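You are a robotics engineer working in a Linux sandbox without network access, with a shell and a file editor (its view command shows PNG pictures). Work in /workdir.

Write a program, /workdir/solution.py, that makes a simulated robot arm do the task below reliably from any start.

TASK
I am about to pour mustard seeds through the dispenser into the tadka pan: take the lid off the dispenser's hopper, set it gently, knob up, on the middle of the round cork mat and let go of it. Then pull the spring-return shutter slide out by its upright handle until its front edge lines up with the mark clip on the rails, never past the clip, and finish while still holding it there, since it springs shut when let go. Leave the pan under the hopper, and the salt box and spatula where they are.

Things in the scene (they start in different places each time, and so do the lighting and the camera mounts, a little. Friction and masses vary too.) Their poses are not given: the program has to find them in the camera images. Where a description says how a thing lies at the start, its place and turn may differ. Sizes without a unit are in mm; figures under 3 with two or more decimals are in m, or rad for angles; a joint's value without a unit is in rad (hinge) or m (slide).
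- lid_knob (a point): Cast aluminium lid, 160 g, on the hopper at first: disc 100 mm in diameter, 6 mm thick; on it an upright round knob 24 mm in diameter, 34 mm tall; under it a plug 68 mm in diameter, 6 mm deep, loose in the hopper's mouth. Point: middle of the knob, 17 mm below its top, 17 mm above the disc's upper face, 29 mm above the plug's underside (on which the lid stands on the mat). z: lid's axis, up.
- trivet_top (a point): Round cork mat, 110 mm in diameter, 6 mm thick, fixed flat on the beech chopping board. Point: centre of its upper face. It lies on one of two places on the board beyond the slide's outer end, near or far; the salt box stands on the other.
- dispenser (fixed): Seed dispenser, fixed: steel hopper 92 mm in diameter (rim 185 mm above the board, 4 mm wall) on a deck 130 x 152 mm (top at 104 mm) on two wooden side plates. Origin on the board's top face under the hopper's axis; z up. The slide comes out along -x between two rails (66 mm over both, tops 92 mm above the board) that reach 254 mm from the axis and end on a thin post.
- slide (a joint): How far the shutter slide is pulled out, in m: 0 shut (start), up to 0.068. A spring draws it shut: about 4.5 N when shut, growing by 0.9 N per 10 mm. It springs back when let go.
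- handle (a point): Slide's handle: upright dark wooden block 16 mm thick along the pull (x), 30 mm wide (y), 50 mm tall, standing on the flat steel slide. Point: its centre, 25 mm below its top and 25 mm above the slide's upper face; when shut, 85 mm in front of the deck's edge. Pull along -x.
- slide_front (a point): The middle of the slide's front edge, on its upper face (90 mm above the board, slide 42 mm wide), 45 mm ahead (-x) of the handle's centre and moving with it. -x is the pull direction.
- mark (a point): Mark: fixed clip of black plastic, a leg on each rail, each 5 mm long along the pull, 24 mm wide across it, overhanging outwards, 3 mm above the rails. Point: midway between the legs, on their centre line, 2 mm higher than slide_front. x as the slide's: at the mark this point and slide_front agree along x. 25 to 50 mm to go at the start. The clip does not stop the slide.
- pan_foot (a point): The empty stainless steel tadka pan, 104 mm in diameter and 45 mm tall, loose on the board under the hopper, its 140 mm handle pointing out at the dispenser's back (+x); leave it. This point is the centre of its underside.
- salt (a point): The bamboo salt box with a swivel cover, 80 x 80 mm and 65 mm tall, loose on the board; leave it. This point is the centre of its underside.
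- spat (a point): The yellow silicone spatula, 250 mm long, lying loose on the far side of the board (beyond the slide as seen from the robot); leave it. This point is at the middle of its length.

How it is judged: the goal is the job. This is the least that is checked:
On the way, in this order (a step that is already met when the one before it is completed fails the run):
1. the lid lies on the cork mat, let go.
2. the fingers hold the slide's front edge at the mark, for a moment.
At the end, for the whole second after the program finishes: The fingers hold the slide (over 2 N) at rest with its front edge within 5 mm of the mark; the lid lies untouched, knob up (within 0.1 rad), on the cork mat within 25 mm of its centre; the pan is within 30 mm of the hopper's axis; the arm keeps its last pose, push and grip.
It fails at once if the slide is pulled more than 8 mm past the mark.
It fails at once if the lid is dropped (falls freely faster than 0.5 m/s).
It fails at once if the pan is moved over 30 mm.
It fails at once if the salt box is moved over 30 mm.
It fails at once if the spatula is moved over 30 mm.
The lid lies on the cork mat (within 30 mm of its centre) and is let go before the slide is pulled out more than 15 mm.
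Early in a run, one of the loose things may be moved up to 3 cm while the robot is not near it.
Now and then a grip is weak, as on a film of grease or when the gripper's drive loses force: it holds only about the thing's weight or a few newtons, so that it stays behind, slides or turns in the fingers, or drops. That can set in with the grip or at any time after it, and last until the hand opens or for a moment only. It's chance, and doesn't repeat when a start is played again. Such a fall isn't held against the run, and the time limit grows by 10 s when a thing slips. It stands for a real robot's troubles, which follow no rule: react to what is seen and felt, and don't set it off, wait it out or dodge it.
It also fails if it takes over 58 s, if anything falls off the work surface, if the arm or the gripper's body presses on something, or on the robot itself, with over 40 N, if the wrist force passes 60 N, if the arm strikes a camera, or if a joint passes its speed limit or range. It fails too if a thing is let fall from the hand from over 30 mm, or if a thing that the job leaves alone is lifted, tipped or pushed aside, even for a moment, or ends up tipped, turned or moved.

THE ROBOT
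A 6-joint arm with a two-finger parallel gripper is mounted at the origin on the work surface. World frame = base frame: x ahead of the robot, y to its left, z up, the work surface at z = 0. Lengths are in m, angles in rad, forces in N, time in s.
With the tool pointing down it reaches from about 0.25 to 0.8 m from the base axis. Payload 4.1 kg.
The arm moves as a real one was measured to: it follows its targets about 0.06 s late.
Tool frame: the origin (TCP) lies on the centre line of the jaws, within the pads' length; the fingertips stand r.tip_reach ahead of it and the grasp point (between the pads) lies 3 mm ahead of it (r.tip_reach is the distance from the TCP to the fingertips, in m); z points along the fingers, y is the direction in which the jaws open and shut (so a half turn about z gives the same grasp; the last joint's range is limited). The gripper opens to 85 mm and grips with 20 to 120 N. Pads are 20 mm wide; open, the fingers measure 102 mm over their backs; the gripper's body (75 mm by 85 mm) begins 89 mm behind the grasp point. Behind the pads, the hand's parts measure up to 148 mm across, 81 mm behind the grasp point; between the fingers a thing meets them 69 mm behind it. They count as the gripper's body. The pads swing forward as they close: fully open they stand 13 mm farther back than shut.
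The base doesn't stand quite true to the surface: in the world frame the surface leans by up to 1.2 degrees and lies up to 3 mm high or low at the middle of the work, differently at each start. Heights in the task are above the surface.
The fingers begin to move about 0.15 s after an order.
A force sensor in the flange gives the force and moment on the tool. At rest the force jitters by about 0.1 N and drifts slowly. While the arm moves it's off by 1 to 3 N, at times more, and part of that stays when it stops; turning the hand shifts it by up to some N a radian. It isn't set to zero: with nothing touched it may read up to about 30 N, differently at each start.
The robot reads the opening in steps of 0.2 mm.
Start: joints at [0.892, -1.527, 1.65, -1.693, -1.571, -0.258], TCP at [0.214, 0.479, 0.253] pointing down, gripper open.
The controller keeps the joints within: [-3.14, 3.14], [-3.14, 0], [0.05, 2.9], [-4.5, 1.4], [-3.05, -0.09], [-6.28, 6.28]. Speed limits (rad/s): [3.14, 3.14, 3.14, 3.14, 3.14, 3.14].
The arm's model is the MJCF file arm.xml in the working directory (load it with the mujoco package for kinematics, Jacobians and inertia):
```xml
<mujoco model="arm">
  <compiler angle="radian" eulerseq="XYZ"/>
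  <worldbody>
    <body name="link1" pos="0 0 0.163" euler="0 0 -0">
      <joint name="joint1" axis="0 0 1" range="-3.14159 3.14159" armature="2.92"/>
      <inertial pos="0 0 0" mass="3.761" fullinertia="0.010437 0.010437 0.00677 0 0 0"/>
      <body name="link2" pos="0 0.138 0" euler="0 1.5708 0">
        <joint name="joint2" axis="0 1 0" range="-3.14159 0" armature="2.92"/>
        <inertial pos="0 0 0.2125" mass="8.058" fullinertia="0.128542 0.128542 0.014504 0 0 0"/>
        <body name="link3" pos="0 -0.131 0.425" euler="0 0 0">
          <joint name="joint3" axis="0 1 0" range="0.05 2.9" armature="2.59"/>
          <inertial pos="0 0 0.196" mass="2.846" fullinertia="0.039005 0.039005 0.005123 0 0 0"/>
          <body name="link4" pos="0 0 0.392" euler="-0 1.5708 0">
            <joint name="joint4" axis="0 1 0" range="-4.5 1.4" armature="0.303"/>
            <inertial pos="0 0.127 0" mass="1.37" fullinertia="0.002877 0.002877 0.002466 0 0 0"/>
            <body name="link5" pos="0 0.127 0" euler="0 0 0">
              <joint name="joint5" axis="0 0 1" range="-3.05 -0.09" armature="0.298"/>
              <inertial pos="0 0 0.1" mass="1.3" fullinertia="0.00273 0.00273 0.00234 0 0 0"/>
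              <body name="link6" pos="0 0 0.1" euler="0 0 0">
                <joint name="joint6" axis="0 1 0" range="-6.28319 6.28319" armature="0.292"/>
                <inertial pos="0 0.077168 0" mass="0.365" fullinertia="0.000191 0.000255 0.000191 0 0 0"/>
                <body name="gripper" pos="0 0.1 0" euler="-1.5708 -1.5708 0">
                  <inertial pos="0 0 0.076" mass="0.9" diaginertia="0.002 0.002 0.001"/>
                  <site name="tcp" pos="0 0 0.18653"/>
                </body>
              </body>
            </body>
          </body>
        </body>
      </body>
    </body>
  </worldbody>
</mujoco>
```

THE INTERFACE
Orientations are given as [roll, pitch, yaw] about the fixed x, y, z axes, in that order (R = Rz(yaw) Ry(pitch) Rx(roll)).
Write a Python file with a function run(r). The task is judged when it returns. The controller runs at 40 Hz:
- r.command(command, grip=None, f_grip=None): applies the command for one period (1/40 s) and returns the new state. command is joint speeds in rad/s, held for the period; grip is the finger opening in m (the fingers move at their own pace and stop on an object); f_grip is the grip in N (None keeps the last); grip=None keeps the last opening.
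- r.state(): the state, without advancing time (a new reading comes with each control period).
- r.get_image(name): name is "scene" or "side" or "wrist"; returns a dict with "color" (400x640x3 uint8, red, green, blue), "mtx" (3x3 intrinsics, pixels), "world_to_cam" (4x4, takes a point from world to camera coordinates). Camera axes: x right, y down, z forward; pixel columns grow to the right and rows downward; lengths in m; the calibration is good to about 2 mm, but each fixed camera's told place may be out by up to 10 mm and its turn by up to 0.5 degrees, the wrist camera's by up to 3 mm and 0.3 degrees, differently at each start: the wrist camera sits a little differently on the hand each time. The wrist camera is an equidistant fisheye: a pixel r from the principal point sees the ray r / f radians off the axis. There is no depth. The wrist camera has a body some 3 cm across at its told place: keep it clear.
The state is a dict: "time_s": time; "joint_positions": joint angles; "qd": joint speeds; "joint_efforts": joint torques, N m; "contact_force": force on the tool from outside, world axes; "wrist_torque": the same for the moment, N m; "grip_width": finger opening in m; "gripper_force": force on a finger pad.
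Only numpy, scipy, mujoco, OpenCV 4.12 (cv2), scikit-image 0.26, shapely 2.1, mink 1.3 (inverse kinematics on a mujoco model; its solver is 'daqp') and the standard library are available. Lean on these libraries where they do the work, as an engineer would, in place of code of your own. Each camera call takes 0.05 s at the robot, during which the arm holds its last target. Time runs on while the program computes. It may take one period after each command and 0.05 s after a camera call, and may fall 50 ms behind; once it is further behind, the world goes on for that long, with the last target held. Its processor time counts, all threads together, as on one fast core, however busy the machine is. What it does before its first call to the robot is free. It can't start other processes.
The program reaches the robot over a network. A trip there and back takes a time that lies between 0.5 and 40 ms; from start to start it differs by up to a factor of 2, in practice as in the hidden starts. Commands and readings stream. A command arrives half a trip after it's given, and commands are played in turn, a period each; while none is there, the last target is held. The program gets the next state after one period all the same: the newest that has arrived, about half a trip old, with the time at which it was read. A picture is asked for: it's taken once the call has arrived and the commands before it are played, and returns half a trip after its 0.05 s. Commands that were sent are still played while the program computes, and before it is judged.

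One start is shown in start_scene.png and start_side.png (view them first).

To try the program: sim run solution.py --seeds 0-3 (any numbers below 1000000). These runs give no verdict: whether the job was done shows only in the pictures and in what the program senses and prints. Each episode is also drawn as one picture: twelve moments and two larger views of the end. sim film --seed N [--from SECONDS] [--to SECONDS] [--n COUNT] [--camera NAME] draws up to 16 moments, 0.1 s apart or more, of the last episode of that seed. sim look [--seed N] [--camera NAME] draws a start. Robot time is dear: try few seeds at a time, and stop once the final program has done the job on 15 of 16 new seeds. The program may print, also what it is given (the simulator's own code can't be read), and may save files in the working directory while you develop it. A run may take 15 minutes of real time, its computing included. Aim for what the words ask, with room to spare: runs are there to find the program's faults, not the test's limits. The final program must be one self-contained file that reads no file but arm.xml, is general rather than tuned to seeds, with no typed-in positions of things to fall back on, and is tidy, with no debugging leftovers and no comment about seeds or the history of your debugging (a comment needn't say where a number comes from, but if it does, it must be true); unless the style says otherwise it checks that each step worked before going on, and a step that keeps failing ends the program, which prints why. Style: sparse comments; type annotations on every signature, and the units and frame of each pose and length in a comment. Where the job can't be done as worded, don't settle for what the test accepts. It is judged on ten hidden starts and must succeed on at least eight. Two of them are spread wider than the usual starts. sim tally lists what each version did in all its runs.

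View /workdir/start_scene.png

View /workdir/start_side.png

```bash
cd /workdir; ls -la; cat arm.xml; sim --help; nproc; which python python3
```

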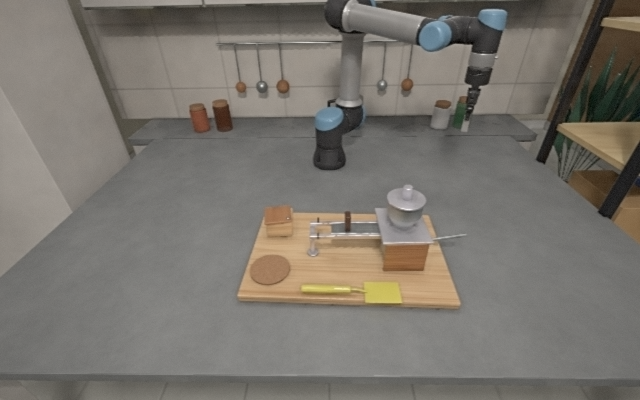

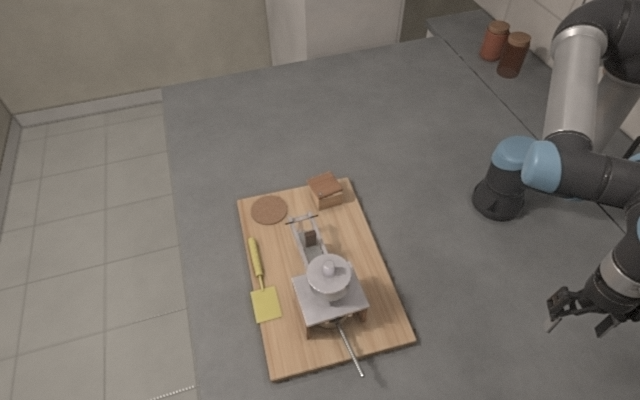

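```text
total 608
drwxr-xr-x  3 agent agent   4096 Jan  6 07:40 .
drwxr-xr-x 23 root  root    4096 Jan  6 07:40 ..
-rw-r--r--  1 agent agent   1909 Jan  1  1970 arm.xml
drwxr-xr-x  2 agent agent   4096 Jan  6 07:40 pics
-rw-r--r--  1 agent agent 305618 Jan  1  1970 start_scene.png
-rw-r--r--  1 agent agent 298496 Jan  1  1970 start_side.png
<mujoco model="arm">
  <compiler angle="radian" eulerseq="XYZ"/>
  <worldbody>
    <body name="link1" pos="0 0 0.163" euler="0 0 -0">
      <joint name="joint1" axis="0 0 1" range="-3.14159 3.14159" armature="2.92"/>
      <inertial pos="0 0 0" mass="3.761" fullinertia="0.010437 0.010437 0.00677 0 0 0"/>
      <body name="link2" pos="0 0.138 0" euler="0 1.5708 0">
        <joint name="joint2" axis="0 1 0" range="-3.14159 0" armature="2.92"/>
        <inertial pos="0 0 0.2125" mass="8.058" fullinertia="0.128542 0.128542 0.014504 0 0 0"/>
        <body name="link3" pos="0 -0.131 0.425" euler="0 0 0">
          <joint name="joint3" axis="0 1 0" range="0.05 2.9" armature="2.59"/>
          <inertial pos="0 0 0.196" mass="2.846" fullinertia="0.039005 0.039005 0.005123 0 0 0"/>
          <body name="link4" pos="0 0 0.392" euler="-0 1.5708 0">
            <joint name="joint4" axis="0 1 0" range="-4.5 1.4" armature="0.303"/>
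            <inertial pos="0 0.127 0" mass="1.37" fullinertia="0.002877 0.002877 0.002466 0 0 0"/>
            <body name="link5" pos="0 0.127 0" euler="0 0 0">
              <joint name="joint5" axis="0 0 1" range="-3.05 -0.09" armature="0.298"/>
              <inertial pos="0 0 0.1" mass="1.3" fullinertia="0.00273 0.00273 0.00234 0 0 0"/>
              <body name="link6" pos="0 0 0.1" euler="0 0 0">
                <joint name="joint6" axis="0 1 0" range="-6.28319 6.28319" armature="0.292"/>
                <inertial pos="0 0.077168 0" mass="0.365" fullinertia="0.000191 0.000255 0.000191 0 0 0"/>
                <body name="gripper" pos="0 0.1 0" euler="-1.5708 -1.5708 0">
                  <inertial pos="0 0 0.076" mass="0.9" diaginertia="0.002 0.002 0.001"/>
                  <site name="tcp" pos="0 0 0.18653"/>
                </body>
              </body>
            </body>
          </body>
        </body>
      </body>
    </body>
  </worldbody>
</mujoco>usage: sim [-h] {run,look,film,tally} ...

positional arguments:
  {run,look,film,tally}

options:
  -h, --help            show this help message and exit
4
/bin/python
/bin/python3
```

```bash
cd /workdir; sim run --help; sim look --help; sim film --help; sim tally; for s in 1 2 3 4 5 6; do sim look --seed $s; done; ls pics; python -c "import matplotlib; print(matplotlib.__version__)"
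```

```text
usage: sim run [-h] [--seeds SEEDS] [--film] program

positional arguments:
  program

options:
  -h, --help     show this help message and exit
  --seeds SEEDS
  --film
usage: sim look [-h] [--seed SEED] [--camera CAMERA]

options:
  -h, --help       show this help message and exit
  --seed SEED
  --camera CAMERA
usage: sim film [-h] [--seed SEED] [--from START] [--to STOP] [--n N]
                [--camera CAMERA]

options:
  -h, --help       show this help message and exit
  --seed SEED
  --from START
  --to STOP
  --n N
  --camera CAMERA
no runs yet
picture: /workdir/pics/look_1.png
picture: /workdir/pics/look_2.png
picture: /workdir/pics/look_3.png
picture: /workdir/pics/look_4.png
picture: /workdir/pics/look_5.png
picture: /workdir/pics/look_6.png
look_1.png
look_2.png
look_3.png
look_4.png
look_5.png
look_6.png
Traceback (most recent call last):
  File "<string>", line 1, in <module>
    import matplotlib; print(matplotlib.__version__)
    ^^^^^^^^^^^^^^^^^
ModuleNotFoundError: No module named 'matplotlib'
```

```bash
cd /workdir; python -c "
import cv2,numpy as np
ims=[cv2.imread(f'pics/look_{i}.png') for i in range(1,7)]
print(ims[0].shape)
"; sim look --seed 1 --camera wrist; ls pics
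```

View /workdir/pics/look_2.png

```text
(400, 640, 3)
picture: /workdir/pics/look_7.png
look_1.png
look_2.png
look_3.png
look_4.png
look_5.png
look_6.png
look_7.png
```

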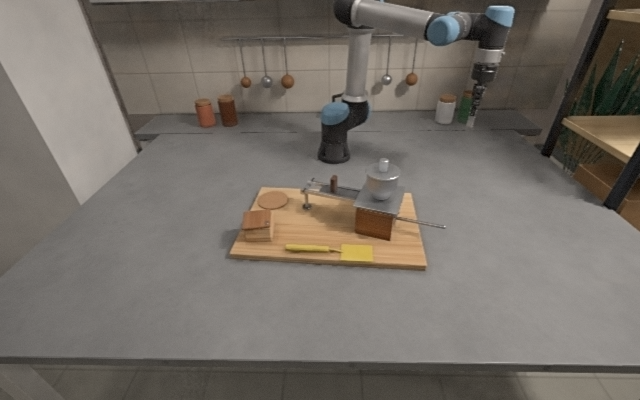

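```bash
cd /workdir; for s in 7 8 9 10 11 12; do sim look --seed $s; done; python -c "
import cv2,numpy as np
ims=[cv2.imread(f'pics/look_{i}.png')[120:360,140:560] for i in [1,2,3,4,5,6,8,9,10,11,12,13]]
cv2.imwrite('m.png',np.vstack([np.hstack(ims[i:i+4]) for i in (0,4,8)]))
"
```

View /workdir/m.png

View /workdir/pics/look_7.png

```text
picture: /workdir/pics/look_8.png
picture: /workdir/pics/look_9.png
picture: /workdir/pics/look_10.png
picture: /workdir/pics/look_11.png
picture: /workdir/pics/look_12.png
picture: /workdir/pics/look_13.png
```

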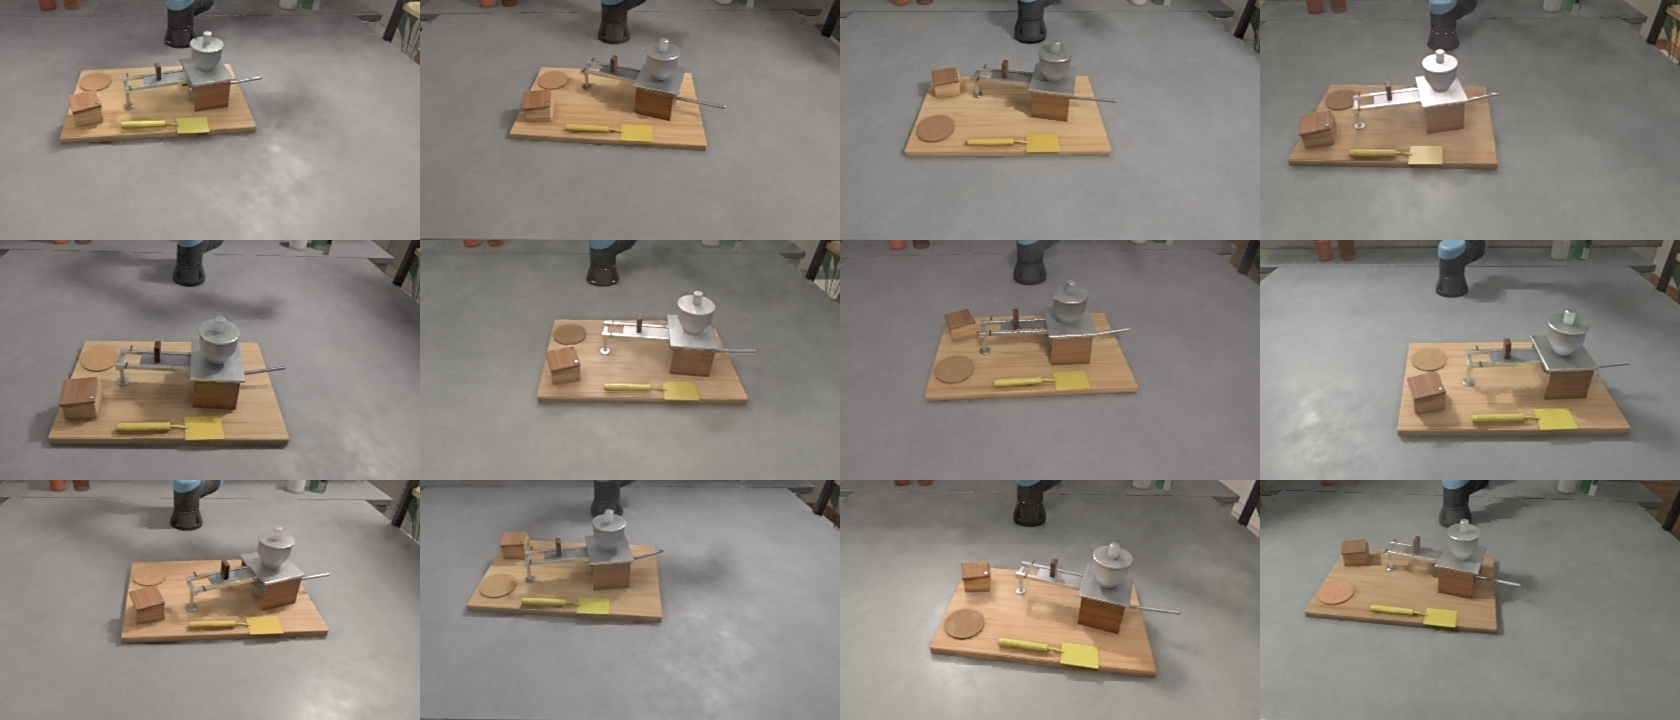

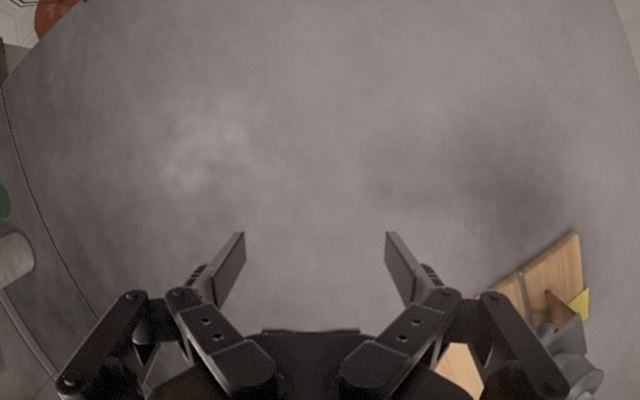

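```bash
cd /workdir; mkdir -p data; cat > p0.py <<'E'
import numpy as np, mujoco, pickle, time,sys,os
def run(r):
    np.set_printoptions(precision=4,suppress=True)
    s=r.state(); print(s, r.tip_reach, [a for a in dir(r) if a[0]!='_'])
    m=mujoco.MjModel.from_xml_path('arm.xml'); d=mujoco.MjData(m)
    d.qpos[:]=s['joint_positions']; mujoco.mj_kinematics(m,d)
    T=np.eye(4);T[:3,:3]=d.site_xmat[0].reshape(3,3);T[:3,3]=d.site_xpos[0]
    print(T)
    o={}
    for n in ('scene','side','wrist'):
        im=r.get_image(n); o[n]=im
        print(n,im.keys(),im['mtx'],np.linalg.inv(im['world_to_cam']),r.state()['time_s'])
    print(np.linalg.inv(T)@np.linalg.inv(o['wrist']['world_to_cam']))
    pickle.dump(o,open(f'data/p0_{int(time.time()*1000)}.pkl','wb'))
E
sim run p0.py --seeds 1-2; ls data
```

```text
seed 1: ran (1.48 s)
  peaks (forces smoothed over 0.04 s; joint_speed as a share of its limit): {'wrist_N': 0.02, 'joint_speed': 0.0}
  printed:
    {'time_s': 0.0, 'joint_positions': array([ 0.8919, -1.5271,  1.6496, -1.6932, -1.5708, -0.2581]), 'qd': array([-0.0003,  0.0003, -0.0021,  0.0006,  0.0013,  0.0013]), 'joint_efforts': array([ -0.4354, -24.4058, -22.9647,  -2.5893,   0.0384,   0.0582]), 'contact_force': array([ 0.4542, -4.4084, -1.8036]), 'wrist_torque': array([-0.0308,  0.0271, -0.0484]), 'gripper_force': 0.0, 'grip_width': 0.085324} 0.022 ['Unreachable', 'command', 'get_image', 'state', 'tip_reach']
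    [[ 0.4085  0.9128 -0.0001  0.2145]
     [ 0.9128 -0.4085 -0.0001  0.4792]
     [-0.0001 -0.     -1.      0.2531]
     [ 0.      0.      0.      1.    ]]
    scene dict_keys(['color', 'mtx', 'world_to_cam']) [[315.7934   0.     319.8454]
     [  0.     315.7934 200.4641]
     [  0.       0.       1.    ]] [[ 0.0235  0.5408 -0.8408  1.3055]
     [ 0.9997 -0.0056  0.0244 -0.0388]
     [ 0.0085 -0.8411 -0.5408  0.6234]
     [ 0.      0.      0.      1.    ]] 0.0583
    side dict_keys(['color', 'mtx', 'world_to_cam']) [[434.3878   0.     319.9263]
     [  0.     434.3878 200.24  ]
     [  0.       0.       1.    ]] [[-0.9602  0.2129 -0.181   0.7838]
     [ 0.2794  0.7393 -0.6127  0.6774]
     [ 0.0034 -0.6388 -0.7693  1.0487]
     [ 0.      0.      0.      1.    ]] 0.125
    wrist dict_keys(['color', 'mtx', 'world_to_cam']) [[309.7069   0.     319.0907]
     [  0.     309.7069 200.4138]
     [  0.       0.       1.    ]] [[ 0.9126 -0.3973 -0.0962  0.2428]
     [-0.4088 -0.8877 -0.2118  0.5414]
     [-0.0013  0.2326 -0.9726  0.4195]
     [ 0.      0.      0.      1.    ]] 0.1833
    [[-0.0003 -0.9726 -0.2325  0.0683]
     [ 1.      0.     -0.0013  0.0005]
     [ 0.0013 -0.2325  0.9726 -0.1664]
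     [ 0.      0.      0.      1.    ]]
seed 2: ran (1.48 s)
  peaks (forces smoothed over 0.04 s; joint_speed as a share of its limit): {'wrist_N': 0.04, 'joint_speed': 0.0}
  printed:
    {'time_s': 0.0, 'joint_positions': array([ 0.8919, -1.5271,  1.6496, -1.6932, -1.5708, -0.2581]), 'qd': array([-0.0002, -0.0006,  0.0011,  0.0001,  0.0012, -0.0009]), 'joint_efforts': array([  0.1063, -25.4549, -22.8962,  -2.5587,  -0.0142,  -0.045 ]), 'contact_force': array([-0.1912, -1.3254, -6.0785]), 'wrist_torque': array([ 0.057 ,  0.0813, -0.0175]), 'gripper_force': 0.0, 'grip_width': 0.085324} 0.022 ['Unreachable', 'command', 'get_image', 'state', 'tip_reach']
    [[ 0.4085  0.9128 -0.0001  0.2144]
     [ 0.9128 -0.4085 -0.0001  0.4792]
     [-0.0001 -0.     -1.      0.2531]
     [ 0.      0.      0.      1.    ]]
    scene dict_keys(['color', 'mtx', 'world_to_cam']) [[315.7934   0.     319.8454]
     [  0.     315.7934 200.4641]
     [  0.       0.       1.    ]] [[-0.0272  0.5741 -0.8184  1.3062]
     [ 0.9996  0.0139 -0.0235 -0.019 ]
     [-0.0021 -0.8187 -0.5742  0.6619]
     [ 0.      0.      0.      1.    ]] 0.0583
    side dict_keys(['color', 'mtx', 'world_to_cam']) [[434.3878   0.     319.9263]
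     [  0.     434.3878 200.24  ]
     [  0.       0.       1.    ]] [[-0.9748  0.1753 -0.1378  0.76  ]
     [ 0.2229  0.7665 -0.6023  0.6676]
     [ 0.     -0.6178 -0.7863  1.0853]
     [ 0.      0.      0.      1.    ]] 0.1167
    wrist dict_keys(['color', 'mtx', 'world_to_cam']) [[309.7069   0.     319.0907]
     [  0.     309.7069 200.4138]
     [  0.       0.       1.    ]] [[ 0.9126 -0.3973 -0.0962  0.2428]
     [-0.4088 -0.8877 -0.2118  0.5414]
     [-0.0013  0.2326 -0.9726  0.4195]
     [ 0.      0.      0.      1.    ]] 0.1833
    [[-0.0003 -0.9726 -0.2325  0.0683]
     [ 1.     -0.     -0.0013  0.0005]
     [ 0.0013 -0.2325  0.9726 -0.1664]
     [ 0.      0.      0.      1.    ]]
2 run
p0_1799221329311.pkl
p0_1799221329376.pkl
```

```bash
cd /workdir; cat > t0.py <<'E'
import cv2,numpy as np,pickle,glob
out=[]
for f in sorted(glob.glob('data/p0*')):
    o=pickle.load(open(f,'rb')); row=[]
    for n in ('scene','side'):
        im=o[n]; X,Y=np.meshgrid(np.arange(0.2,0.9,0.001),np.arange(-0.45,0.45,0.001),indexing='ij')
        P=np.stack([X,Y,0*X+0.02],-1)@im['world_to_cam'][:3,:3].T+im['world_to_cam'][:3,3]
        uv=(P/P[...,2:])@im['mtx'].T
        row.append(cv2.remap(im['color'],uv[...,0].astype('f4'),uv[...,1].astype('f4'),cv2.INTER_CUBIC)[...,::-1])
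    out.append(np.hstack(row))
cv2.imwrite('m.png',np.vstack(out))
E
python t0.py
```

View /workdir/m.png

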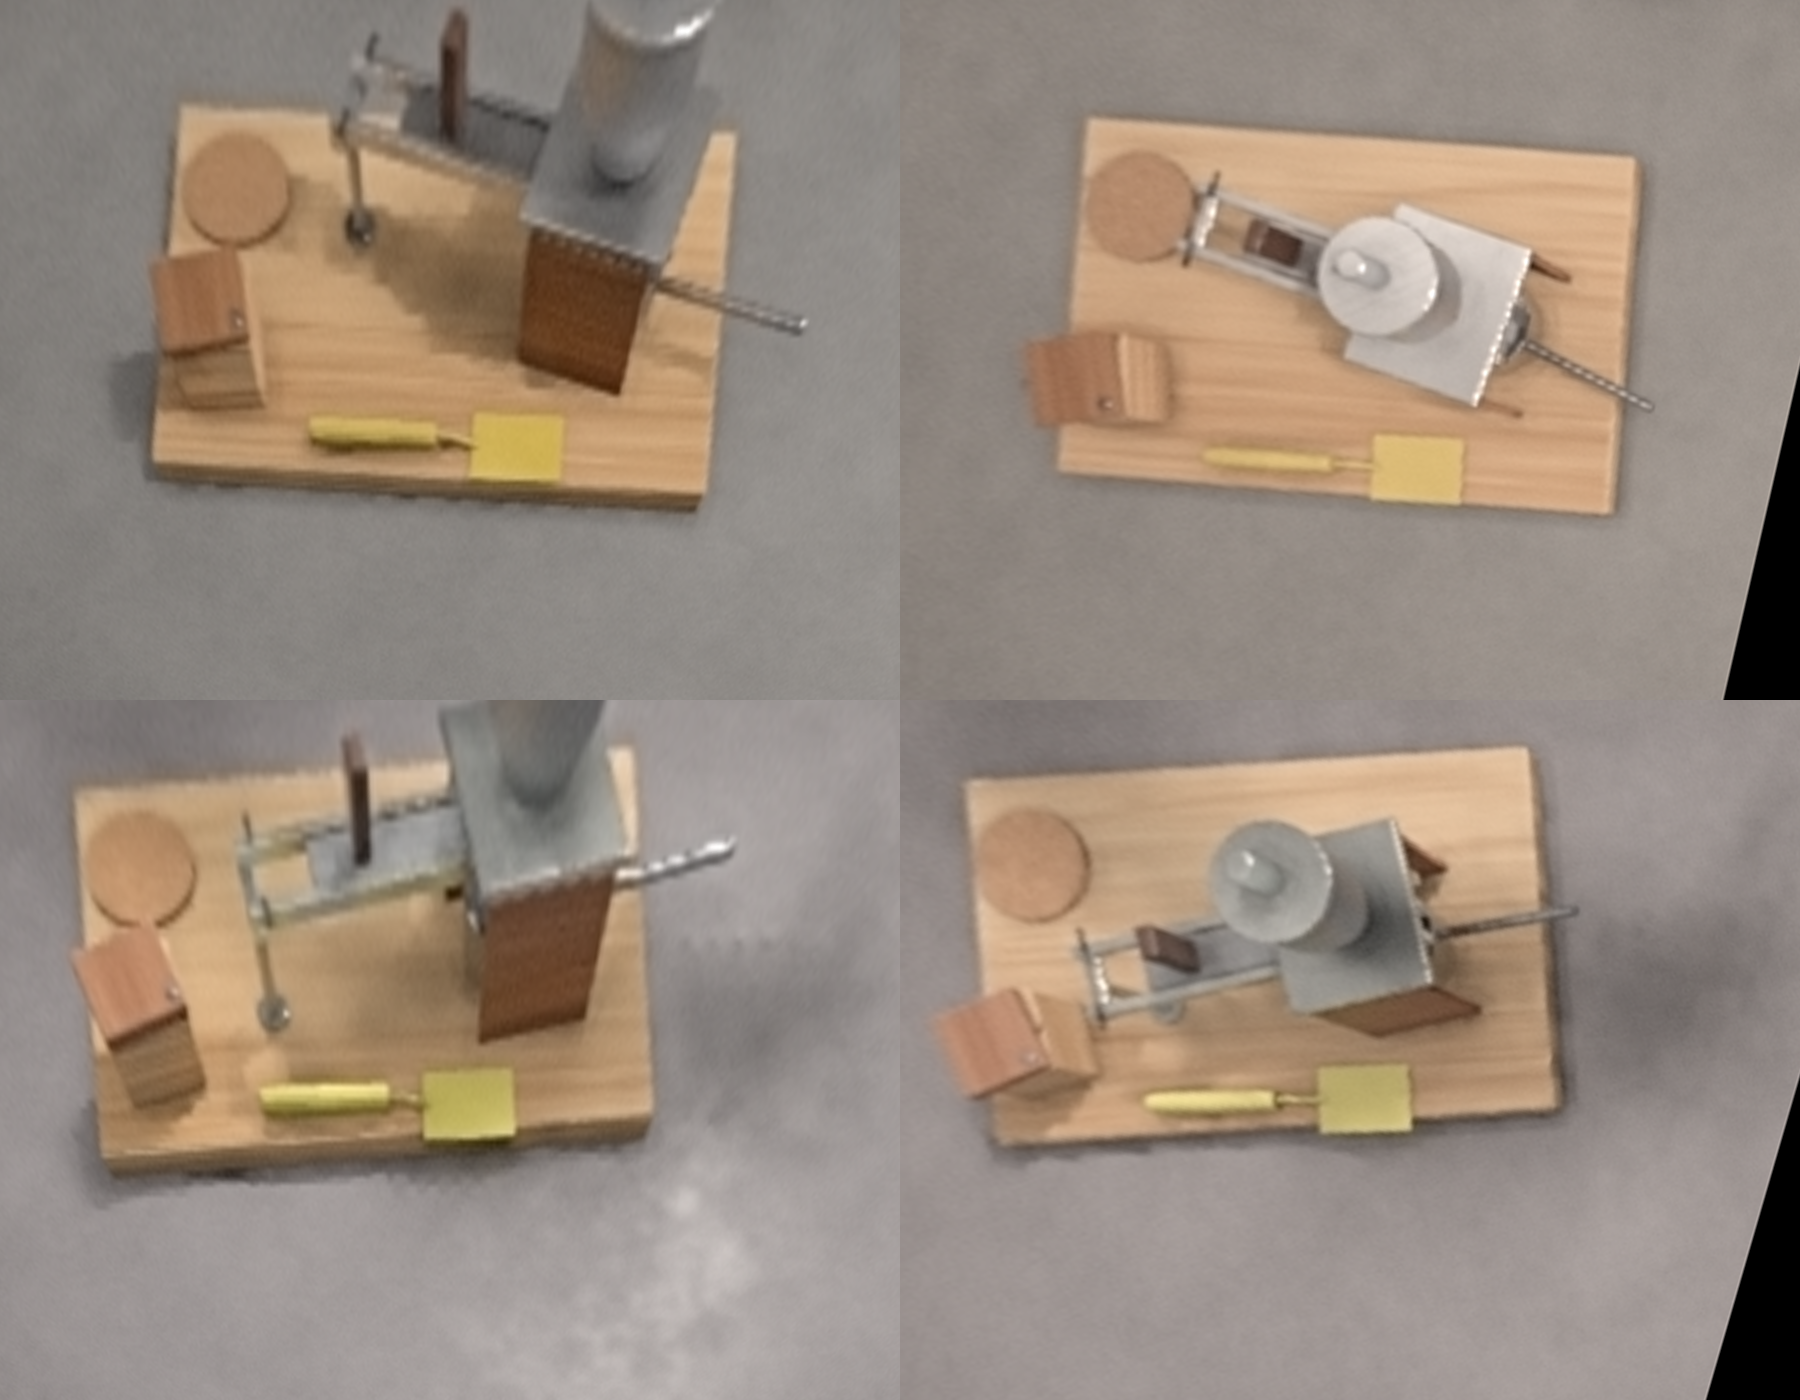

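```bash
cd /workdir; cat > p1.py <<'E'
import numpy as np, mujoco, mink, pickle, time, cv2
from scipy.spatial.transform import Rotation as Rot
DT=1/40
def down(yaw):
    return Rot.from_euler('xyz',[np.pi,0,yaw]).as_matrix()
class Arm:
    def __init__(s,r):
        s.r=r; s.m=mujoco.MjModel.from_xml_path('arm.xml'); s.cfg=mink.Configuration(s.m); s.d=mujoco.MjData(s.m)
        s.task=mink.FrameTask('tcp','site',1.0,0.5)
        s.s=r.state(); s.q=np.array(s.s['joint_positions']); s.log=[]
    def fk(s,q):
        s.d.qpos[:]=q; mujoco.mj_kinematics(s.m,s.d)
        T=np.eye(4);T[:3,:3]=s.d.site_xmat[0].reshape(3,3);T[:3,3]=s.d.site_xpos[0]; return T
    def step(s,p,R,**k):
        s.cfg.update(s.q); s.task.set_target(mink.SE3.from_rotation_and_translation(mink.SO3.from_matrix(R),p))
        for _ in range(2):
            s.cfg.integrate_inplace(mink.solve_ik(s.cfg,[s.task],1.0,'daqp',1e-8),1.0)
        v=np.clip((s.cfg.q-s.q)/DT,-2.5,2.5); s.q=s.q+v*DT; s.s=s.r.command(v,**k); s.log.append((s.q.copy(),s.s))
    def wait(s,t,**k):
        for _ in range(int(t/DT)): s.s=s.r.command(np.zeros(6),**k); s.log.append((s.q.copy(),s.s))
    def move(s,p,yaw,v=0.3):
        T=s.fk(s.q); p0=T[:3,3]; y0=np.arctan2(T[1,0],T[0,0]); p=np.array(p)
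        dur=max(np.linalg.norm(p-p0)/v,abs(yaw-y0)/1.1,0.5); n=int(dur/DT)
        for i in range(1,n+1):
            u=i/n; u=u**3*(10-15*u+6*u*u); s.step(p0+u*(p-p0),down(y0+u*(yaw-y0)))
def run(r):
    a=Arm(r); o={n:r.get_image(n) for n in ('scene','side')}
    im=o['side']; X,Y=np.meshgrid(np.arange(0.2,0.95,0.004),np.arange(-0.5,0.5,0.004),indexing='ij')
    P=np.stack([X,Y,0*X+0.02],-1)@im['world_to_cam'][:3,:3].T+im['world_to_cam'][:3,3]
    uv=(P/P[...,2:])@im['mtx'].T
    top=cv2.remap(im['color'],uv[...,0].astype('f4'),uv[...,1].astype('f4'),cv2.INTER_LINEAR)
    hsv=cv2.cvtColor(top,cv2.COLOR_RGB2HSV); mk=((hsv[...,1]>60)&(hsv[...,0]<35)&(hsv[...,2]>60)).astype('u1')
    n,l,st,_=cv2.connectedComponentsWithStats(mk); k=1+st[1:,4].argmax()
    rect=cv2.minAreaRect(np.stack([X[l==k],Y[l==k]],1).astype('f4')); print(rect); cx,cy=rect[0]
    o['w']=[]
    for p,yaw in [((cx-0.03,cy+0.14,0.33),0),((cx-0.03,cy,0.33),0),((cx-0.03,cy-0.14,0.30),0),((cx-0.03,cy-0.12,0.22),0),((cx-0.02,cy-0.12,0.22),-1.57)]:
        a.move(p,yaw); a.wait(0.3); im=r.get_image('wrist'); im['tcp']=a.fk(a.s['joint_positions']); im['cmd']=a.fk(a.q); o['w'].append(im)
        print(a.s['time_s'],(im['tcp']-im['cmd'])[:3,3]*1000,a.s['contact_force'])
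    o['log']=a.log
    pickle.dump(o,open(f'data/p1_{cx:.3f}_{cy:.3f}.pkl','wb'))
E
sim run p1.py --seeds 1-4; python -c "
import cv2,numpy as np,pickle,glob
rows=[]
for f in sorted(glob.glob('data/p1*')):
    o=pickle.load(open(f,'rb')); print(f)
    rows.append(np.hstack([o['w'][i]['color'][...,::-1] for i in (1,3,4)]))
cv2.imwrite('m.png',np.vstack(rows))
"
```

View /workdir/m.png

```text
seed 1: ran (7.69 s)
  peaks (forces smoothed over 0.04 s; joint_speed as a share of its limit): {'wrist_N': 3.79, 'joint_speed': 0.66}
  printed:
    ((0.45375993847846985, -0.10596668720245361), (0.38260847330093384, 0.6207584142684937), 3.406445026397705)
    2.05 [ 0.00900752 -0.02574803  0.01414473] [-3.14908929 -3.64514099 -1.59089708]
    2.8917 [-0.0035081  -0.05834999  0.00851506] [-3.04151382 -3.97816975 -1.86844523]
    3.725 [-0.01319294 -0.04103524 -0.01859138] [-2.08457081 -3.55430508 -2.53574382]
    4.5667 [-0.02054107  0.00658271  0.01059426] [-3.1738111  -4.35926669 -2.10427541]
    6.3333 [-0.00172937 -0.00660985  0.00301312] [-4.58115434  0.36790068 -1.86777738]
seed 2: ran (7.53 s)
  peaks (forces smoothed over 0.04 s; joint_speed as a share of its limit): {'wrist_N': 3.79, 'joint_speed': 0.66}
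  printed:
    ((0.5153058171272278, -0.02102351188659668), (0.6071295142173767, 0.3681432008743286), 85.6012954711914)
    1.8917 [ 0.0068791  -0.02965352  0.0066882 ] [-2.19410611 -2.34736385 -6.85179579]
    2.7333 [ 0.01144241 -0.06253887 -0.00544168] [-0.7412912  -1.99770272 -6.38086095]
    3.575 [-0.00198758 -0.05086333 -0.00077212] [-0.74258032 -2.10768568 -5.69789701]
    4.4167 [ 0.00314416  0.00935804 -0.00904364] [-0.39688288 -2.34264612 -4.98873452]
    6.175 [ 0.00978358 -0.00053007  0.02515707] [-2.98812596 -0.70964443 -5.58267815]
seed 3: ran (7.84 s)
  peaks (forces smoothed over 0.04 s; joint_speed as a share of its limit): {'wrist_N': 3.81, 'joint_speed': 0.66}
  printed:
    ((0.546898365020752, -0.09263032674789429), (0.36901649832725525, 0.6164844632148743), 1.3322192430496216)
    2.175 [-0.00958477 -0.0259239  -0.02752181] [ 2.0853485  -0.86634109 -0.6082848 ]
    3.0167 [-0.01990803 -0.05324895  0.00632163] [ 2.39358193 -1.45816389 -0.22154767]
    3.8583 [-0.02163683 -0.06416228 -0.00656231] [ 1.2993962  -0.26316197 -0.08183737]
    4.7 [-0.00521304 -0.0066244  -0.01100543] [ 1.86430259 -0.57059854  1.16874543]
    6.4667 [ 0.00113635 -0.00428539  0.01075922] [ 0.7688401  -1.31403643  0.57518171]
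seed 4: ran (7.98 s)
  peaks (forces smoothed over 0.04 s; joint_speed as a share of its limit): {'wrist_N': 3.82, 'joint_speed': 0.66}
  printed:
    ((0.5569040775299072, -0.15750864148139954), (0.626326322555542, 0.37115001678466797), 88.78113555908203)
    2.35 [ 0.01699806 -0.01385474  0.0217181 ] [-5.55919268  2.45291432 -1.50291893]
    3.1833 [-0.00585634 -0.06162944 -0.00202808] [-5.13015283  2.47884234 -1.09716885]
    4.025 [ 0.00018051 -0.04681589 -0.02399424] [-5.36386172  2.45298267 -1.80769171]
    4.8583 [-0.00241556  0.00439719  0.03311627] [-4.98200741  1.61861539 -0.87706498]
    6.625 [ 0.00991196 -0.0169597   0.0400753 ] [-2.809951    1.97848017 -0.71867459]
seed 1 drawn, picture: /workdir/pics/film_6_1.png
seed 2 drawn, picture: /workdir/pics/film_6_2.png
seed 3 drawn, picture: /workdir/pics/film_6_3.png
seed 4 drawn, picture: /workdir/pics/film_6_4.png
4 run
data/p1_0.454_-0.106.pkl
data/p1_0.515_-0.021.pkl
data/p1_0.547_-0.093.pkl
data/p1_0.557_-0.158.pkl
```

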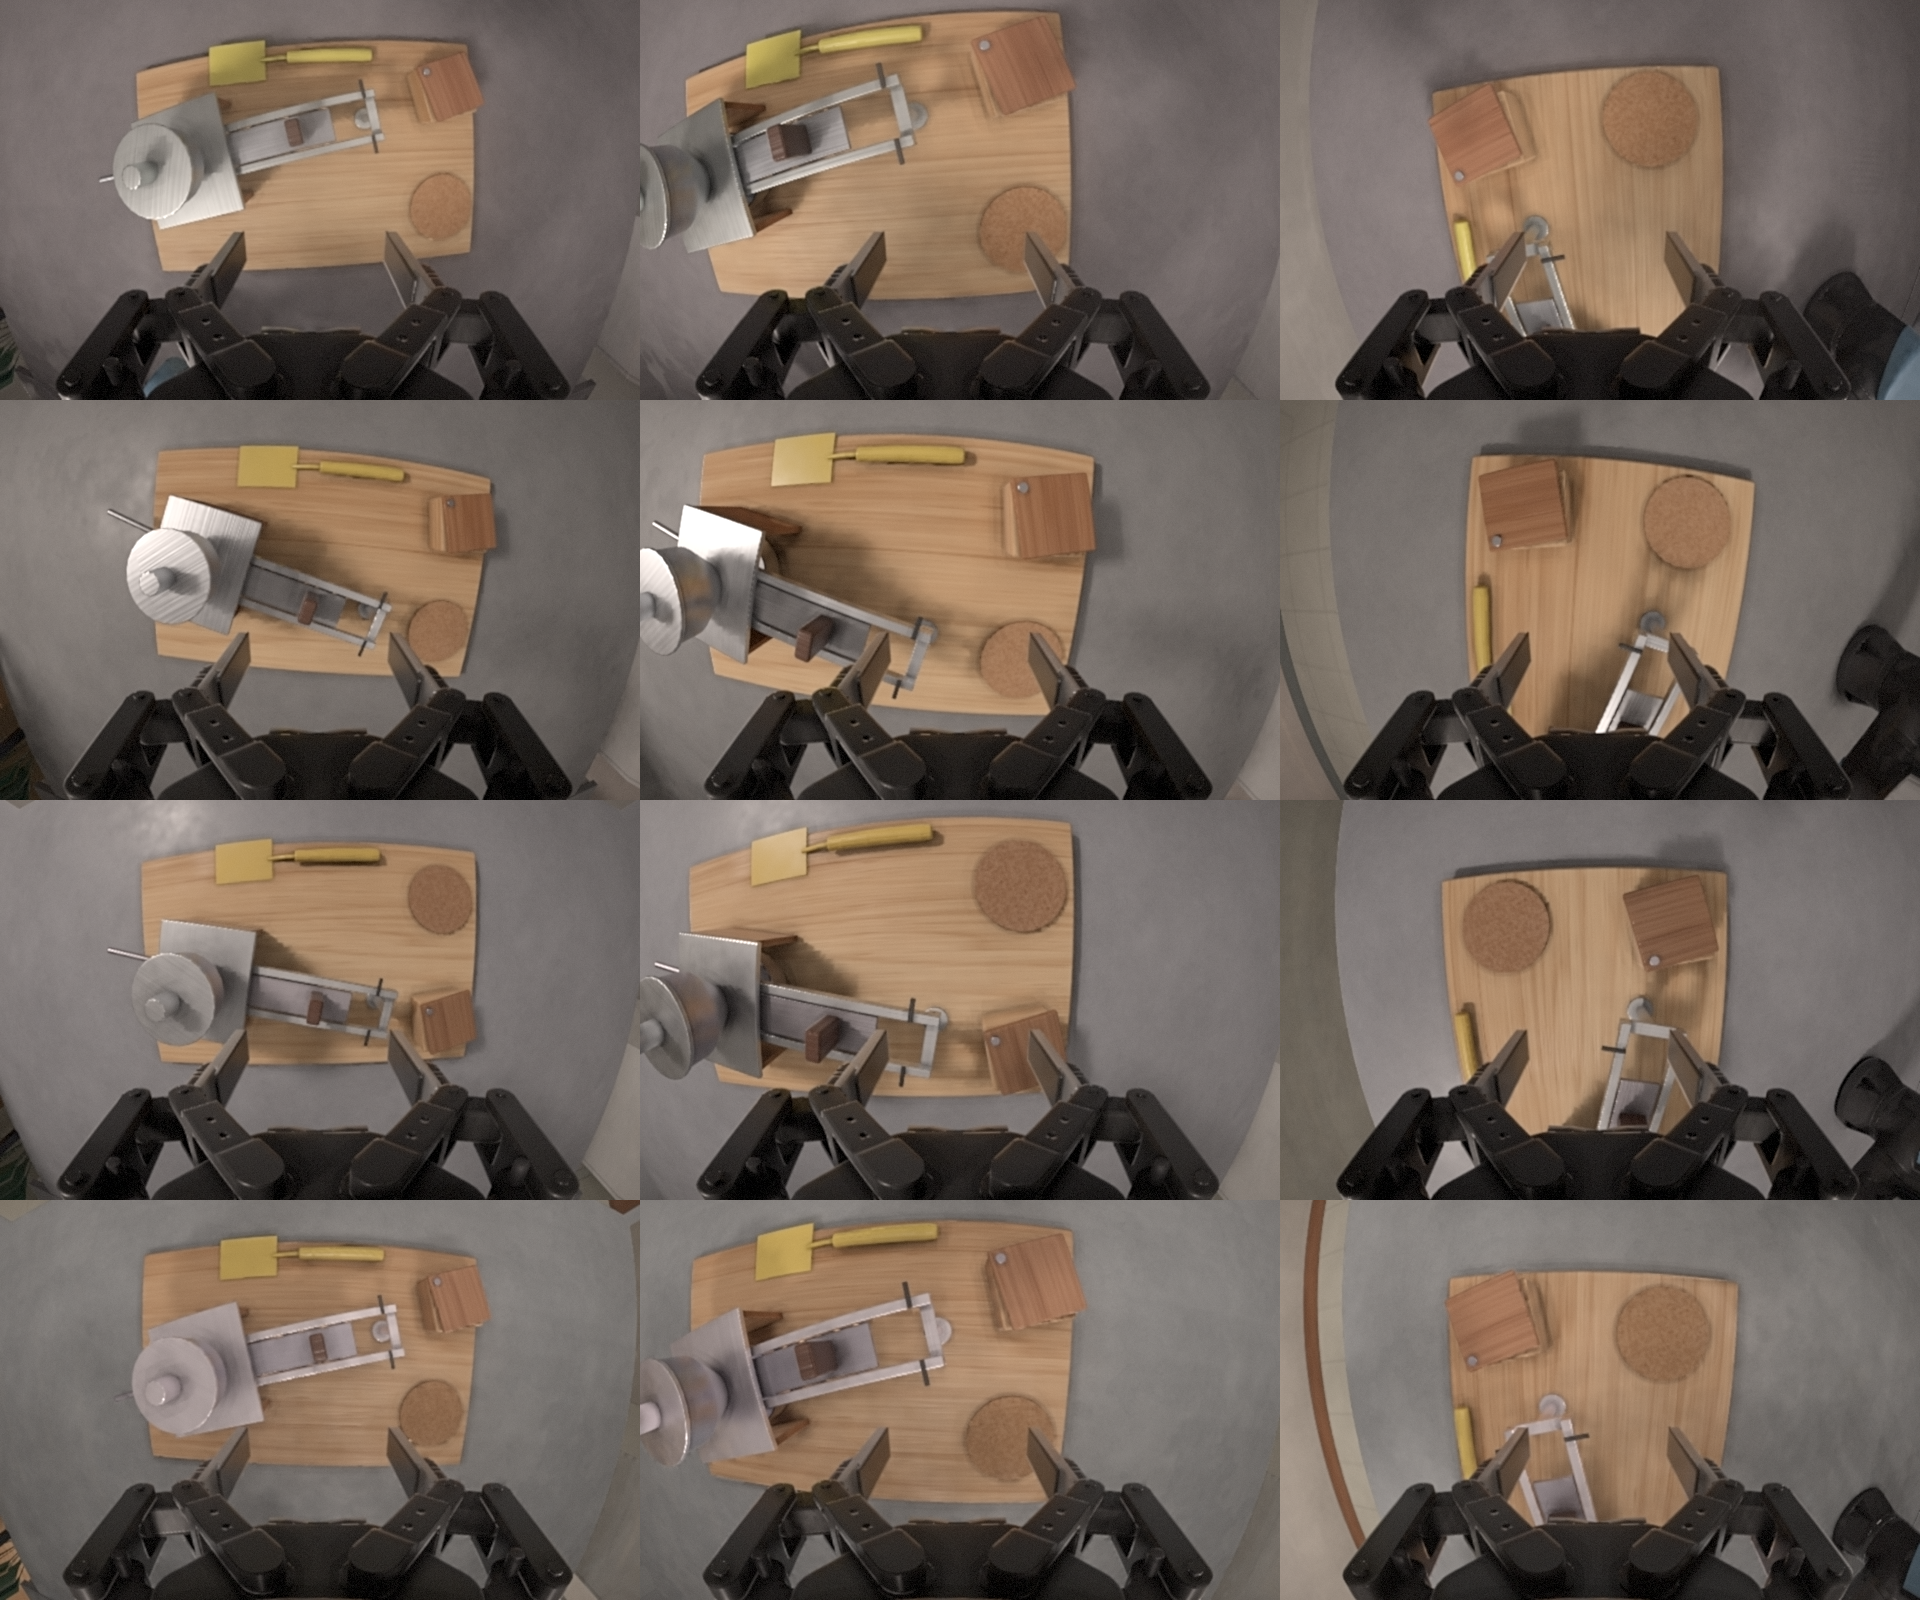

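```bash
cd /workdir; cat > t1.py <<'E'
import cv2,numpy as np,pickle,glob
def proj(im,P):
    C=P@im['world_to_cam'][:3,:3].T+im['world_to_cam'][:3,3]
    r=np.hypot(C[...,0],C[...,1])+1e-12; k=np.arctan2(r,C[...,2])/r*im['mtx'][0,0]
    return C[...,:2]*k[...,None]+im['mtx'][:2,2]
out=[]
for f in sorted(glob.glob('data/p1*')):
    o=pickle.load(open(f,'rb')); cx,cy=map(float,f[8:-4].split('_'))
    row=[]
    for i in (2,):
        im=o['w'][i]; X,Y=np.meshgrid(cx+np.arange(-0.17,0.13,0.0007),cy+np.arange(-0.33,0.25,0.0007),indexing='ij')
        uv=proj(im,np.stack([X,Y,0*X+0.112],-1)).astype('f4')
        t=cv2.remap(im['color'],uv[...,0],uv[...,1],cv2.INTER_CUBIC)
        row.append(t[...,::-1]); s=cv2.cvtColor(t,cv2.COLOR_RGB2HSV)[...,1]; row.append(cv2.cvtColor(cv2.convertScaleAbs(s,alpha=1.6),cv2.COLOR_GRAY2BGR))
    out.append(np.hstack(row))
cv2.imwrite('m.png',np.vstack(out))
E
python t1.py
```

View /workdir/m.png

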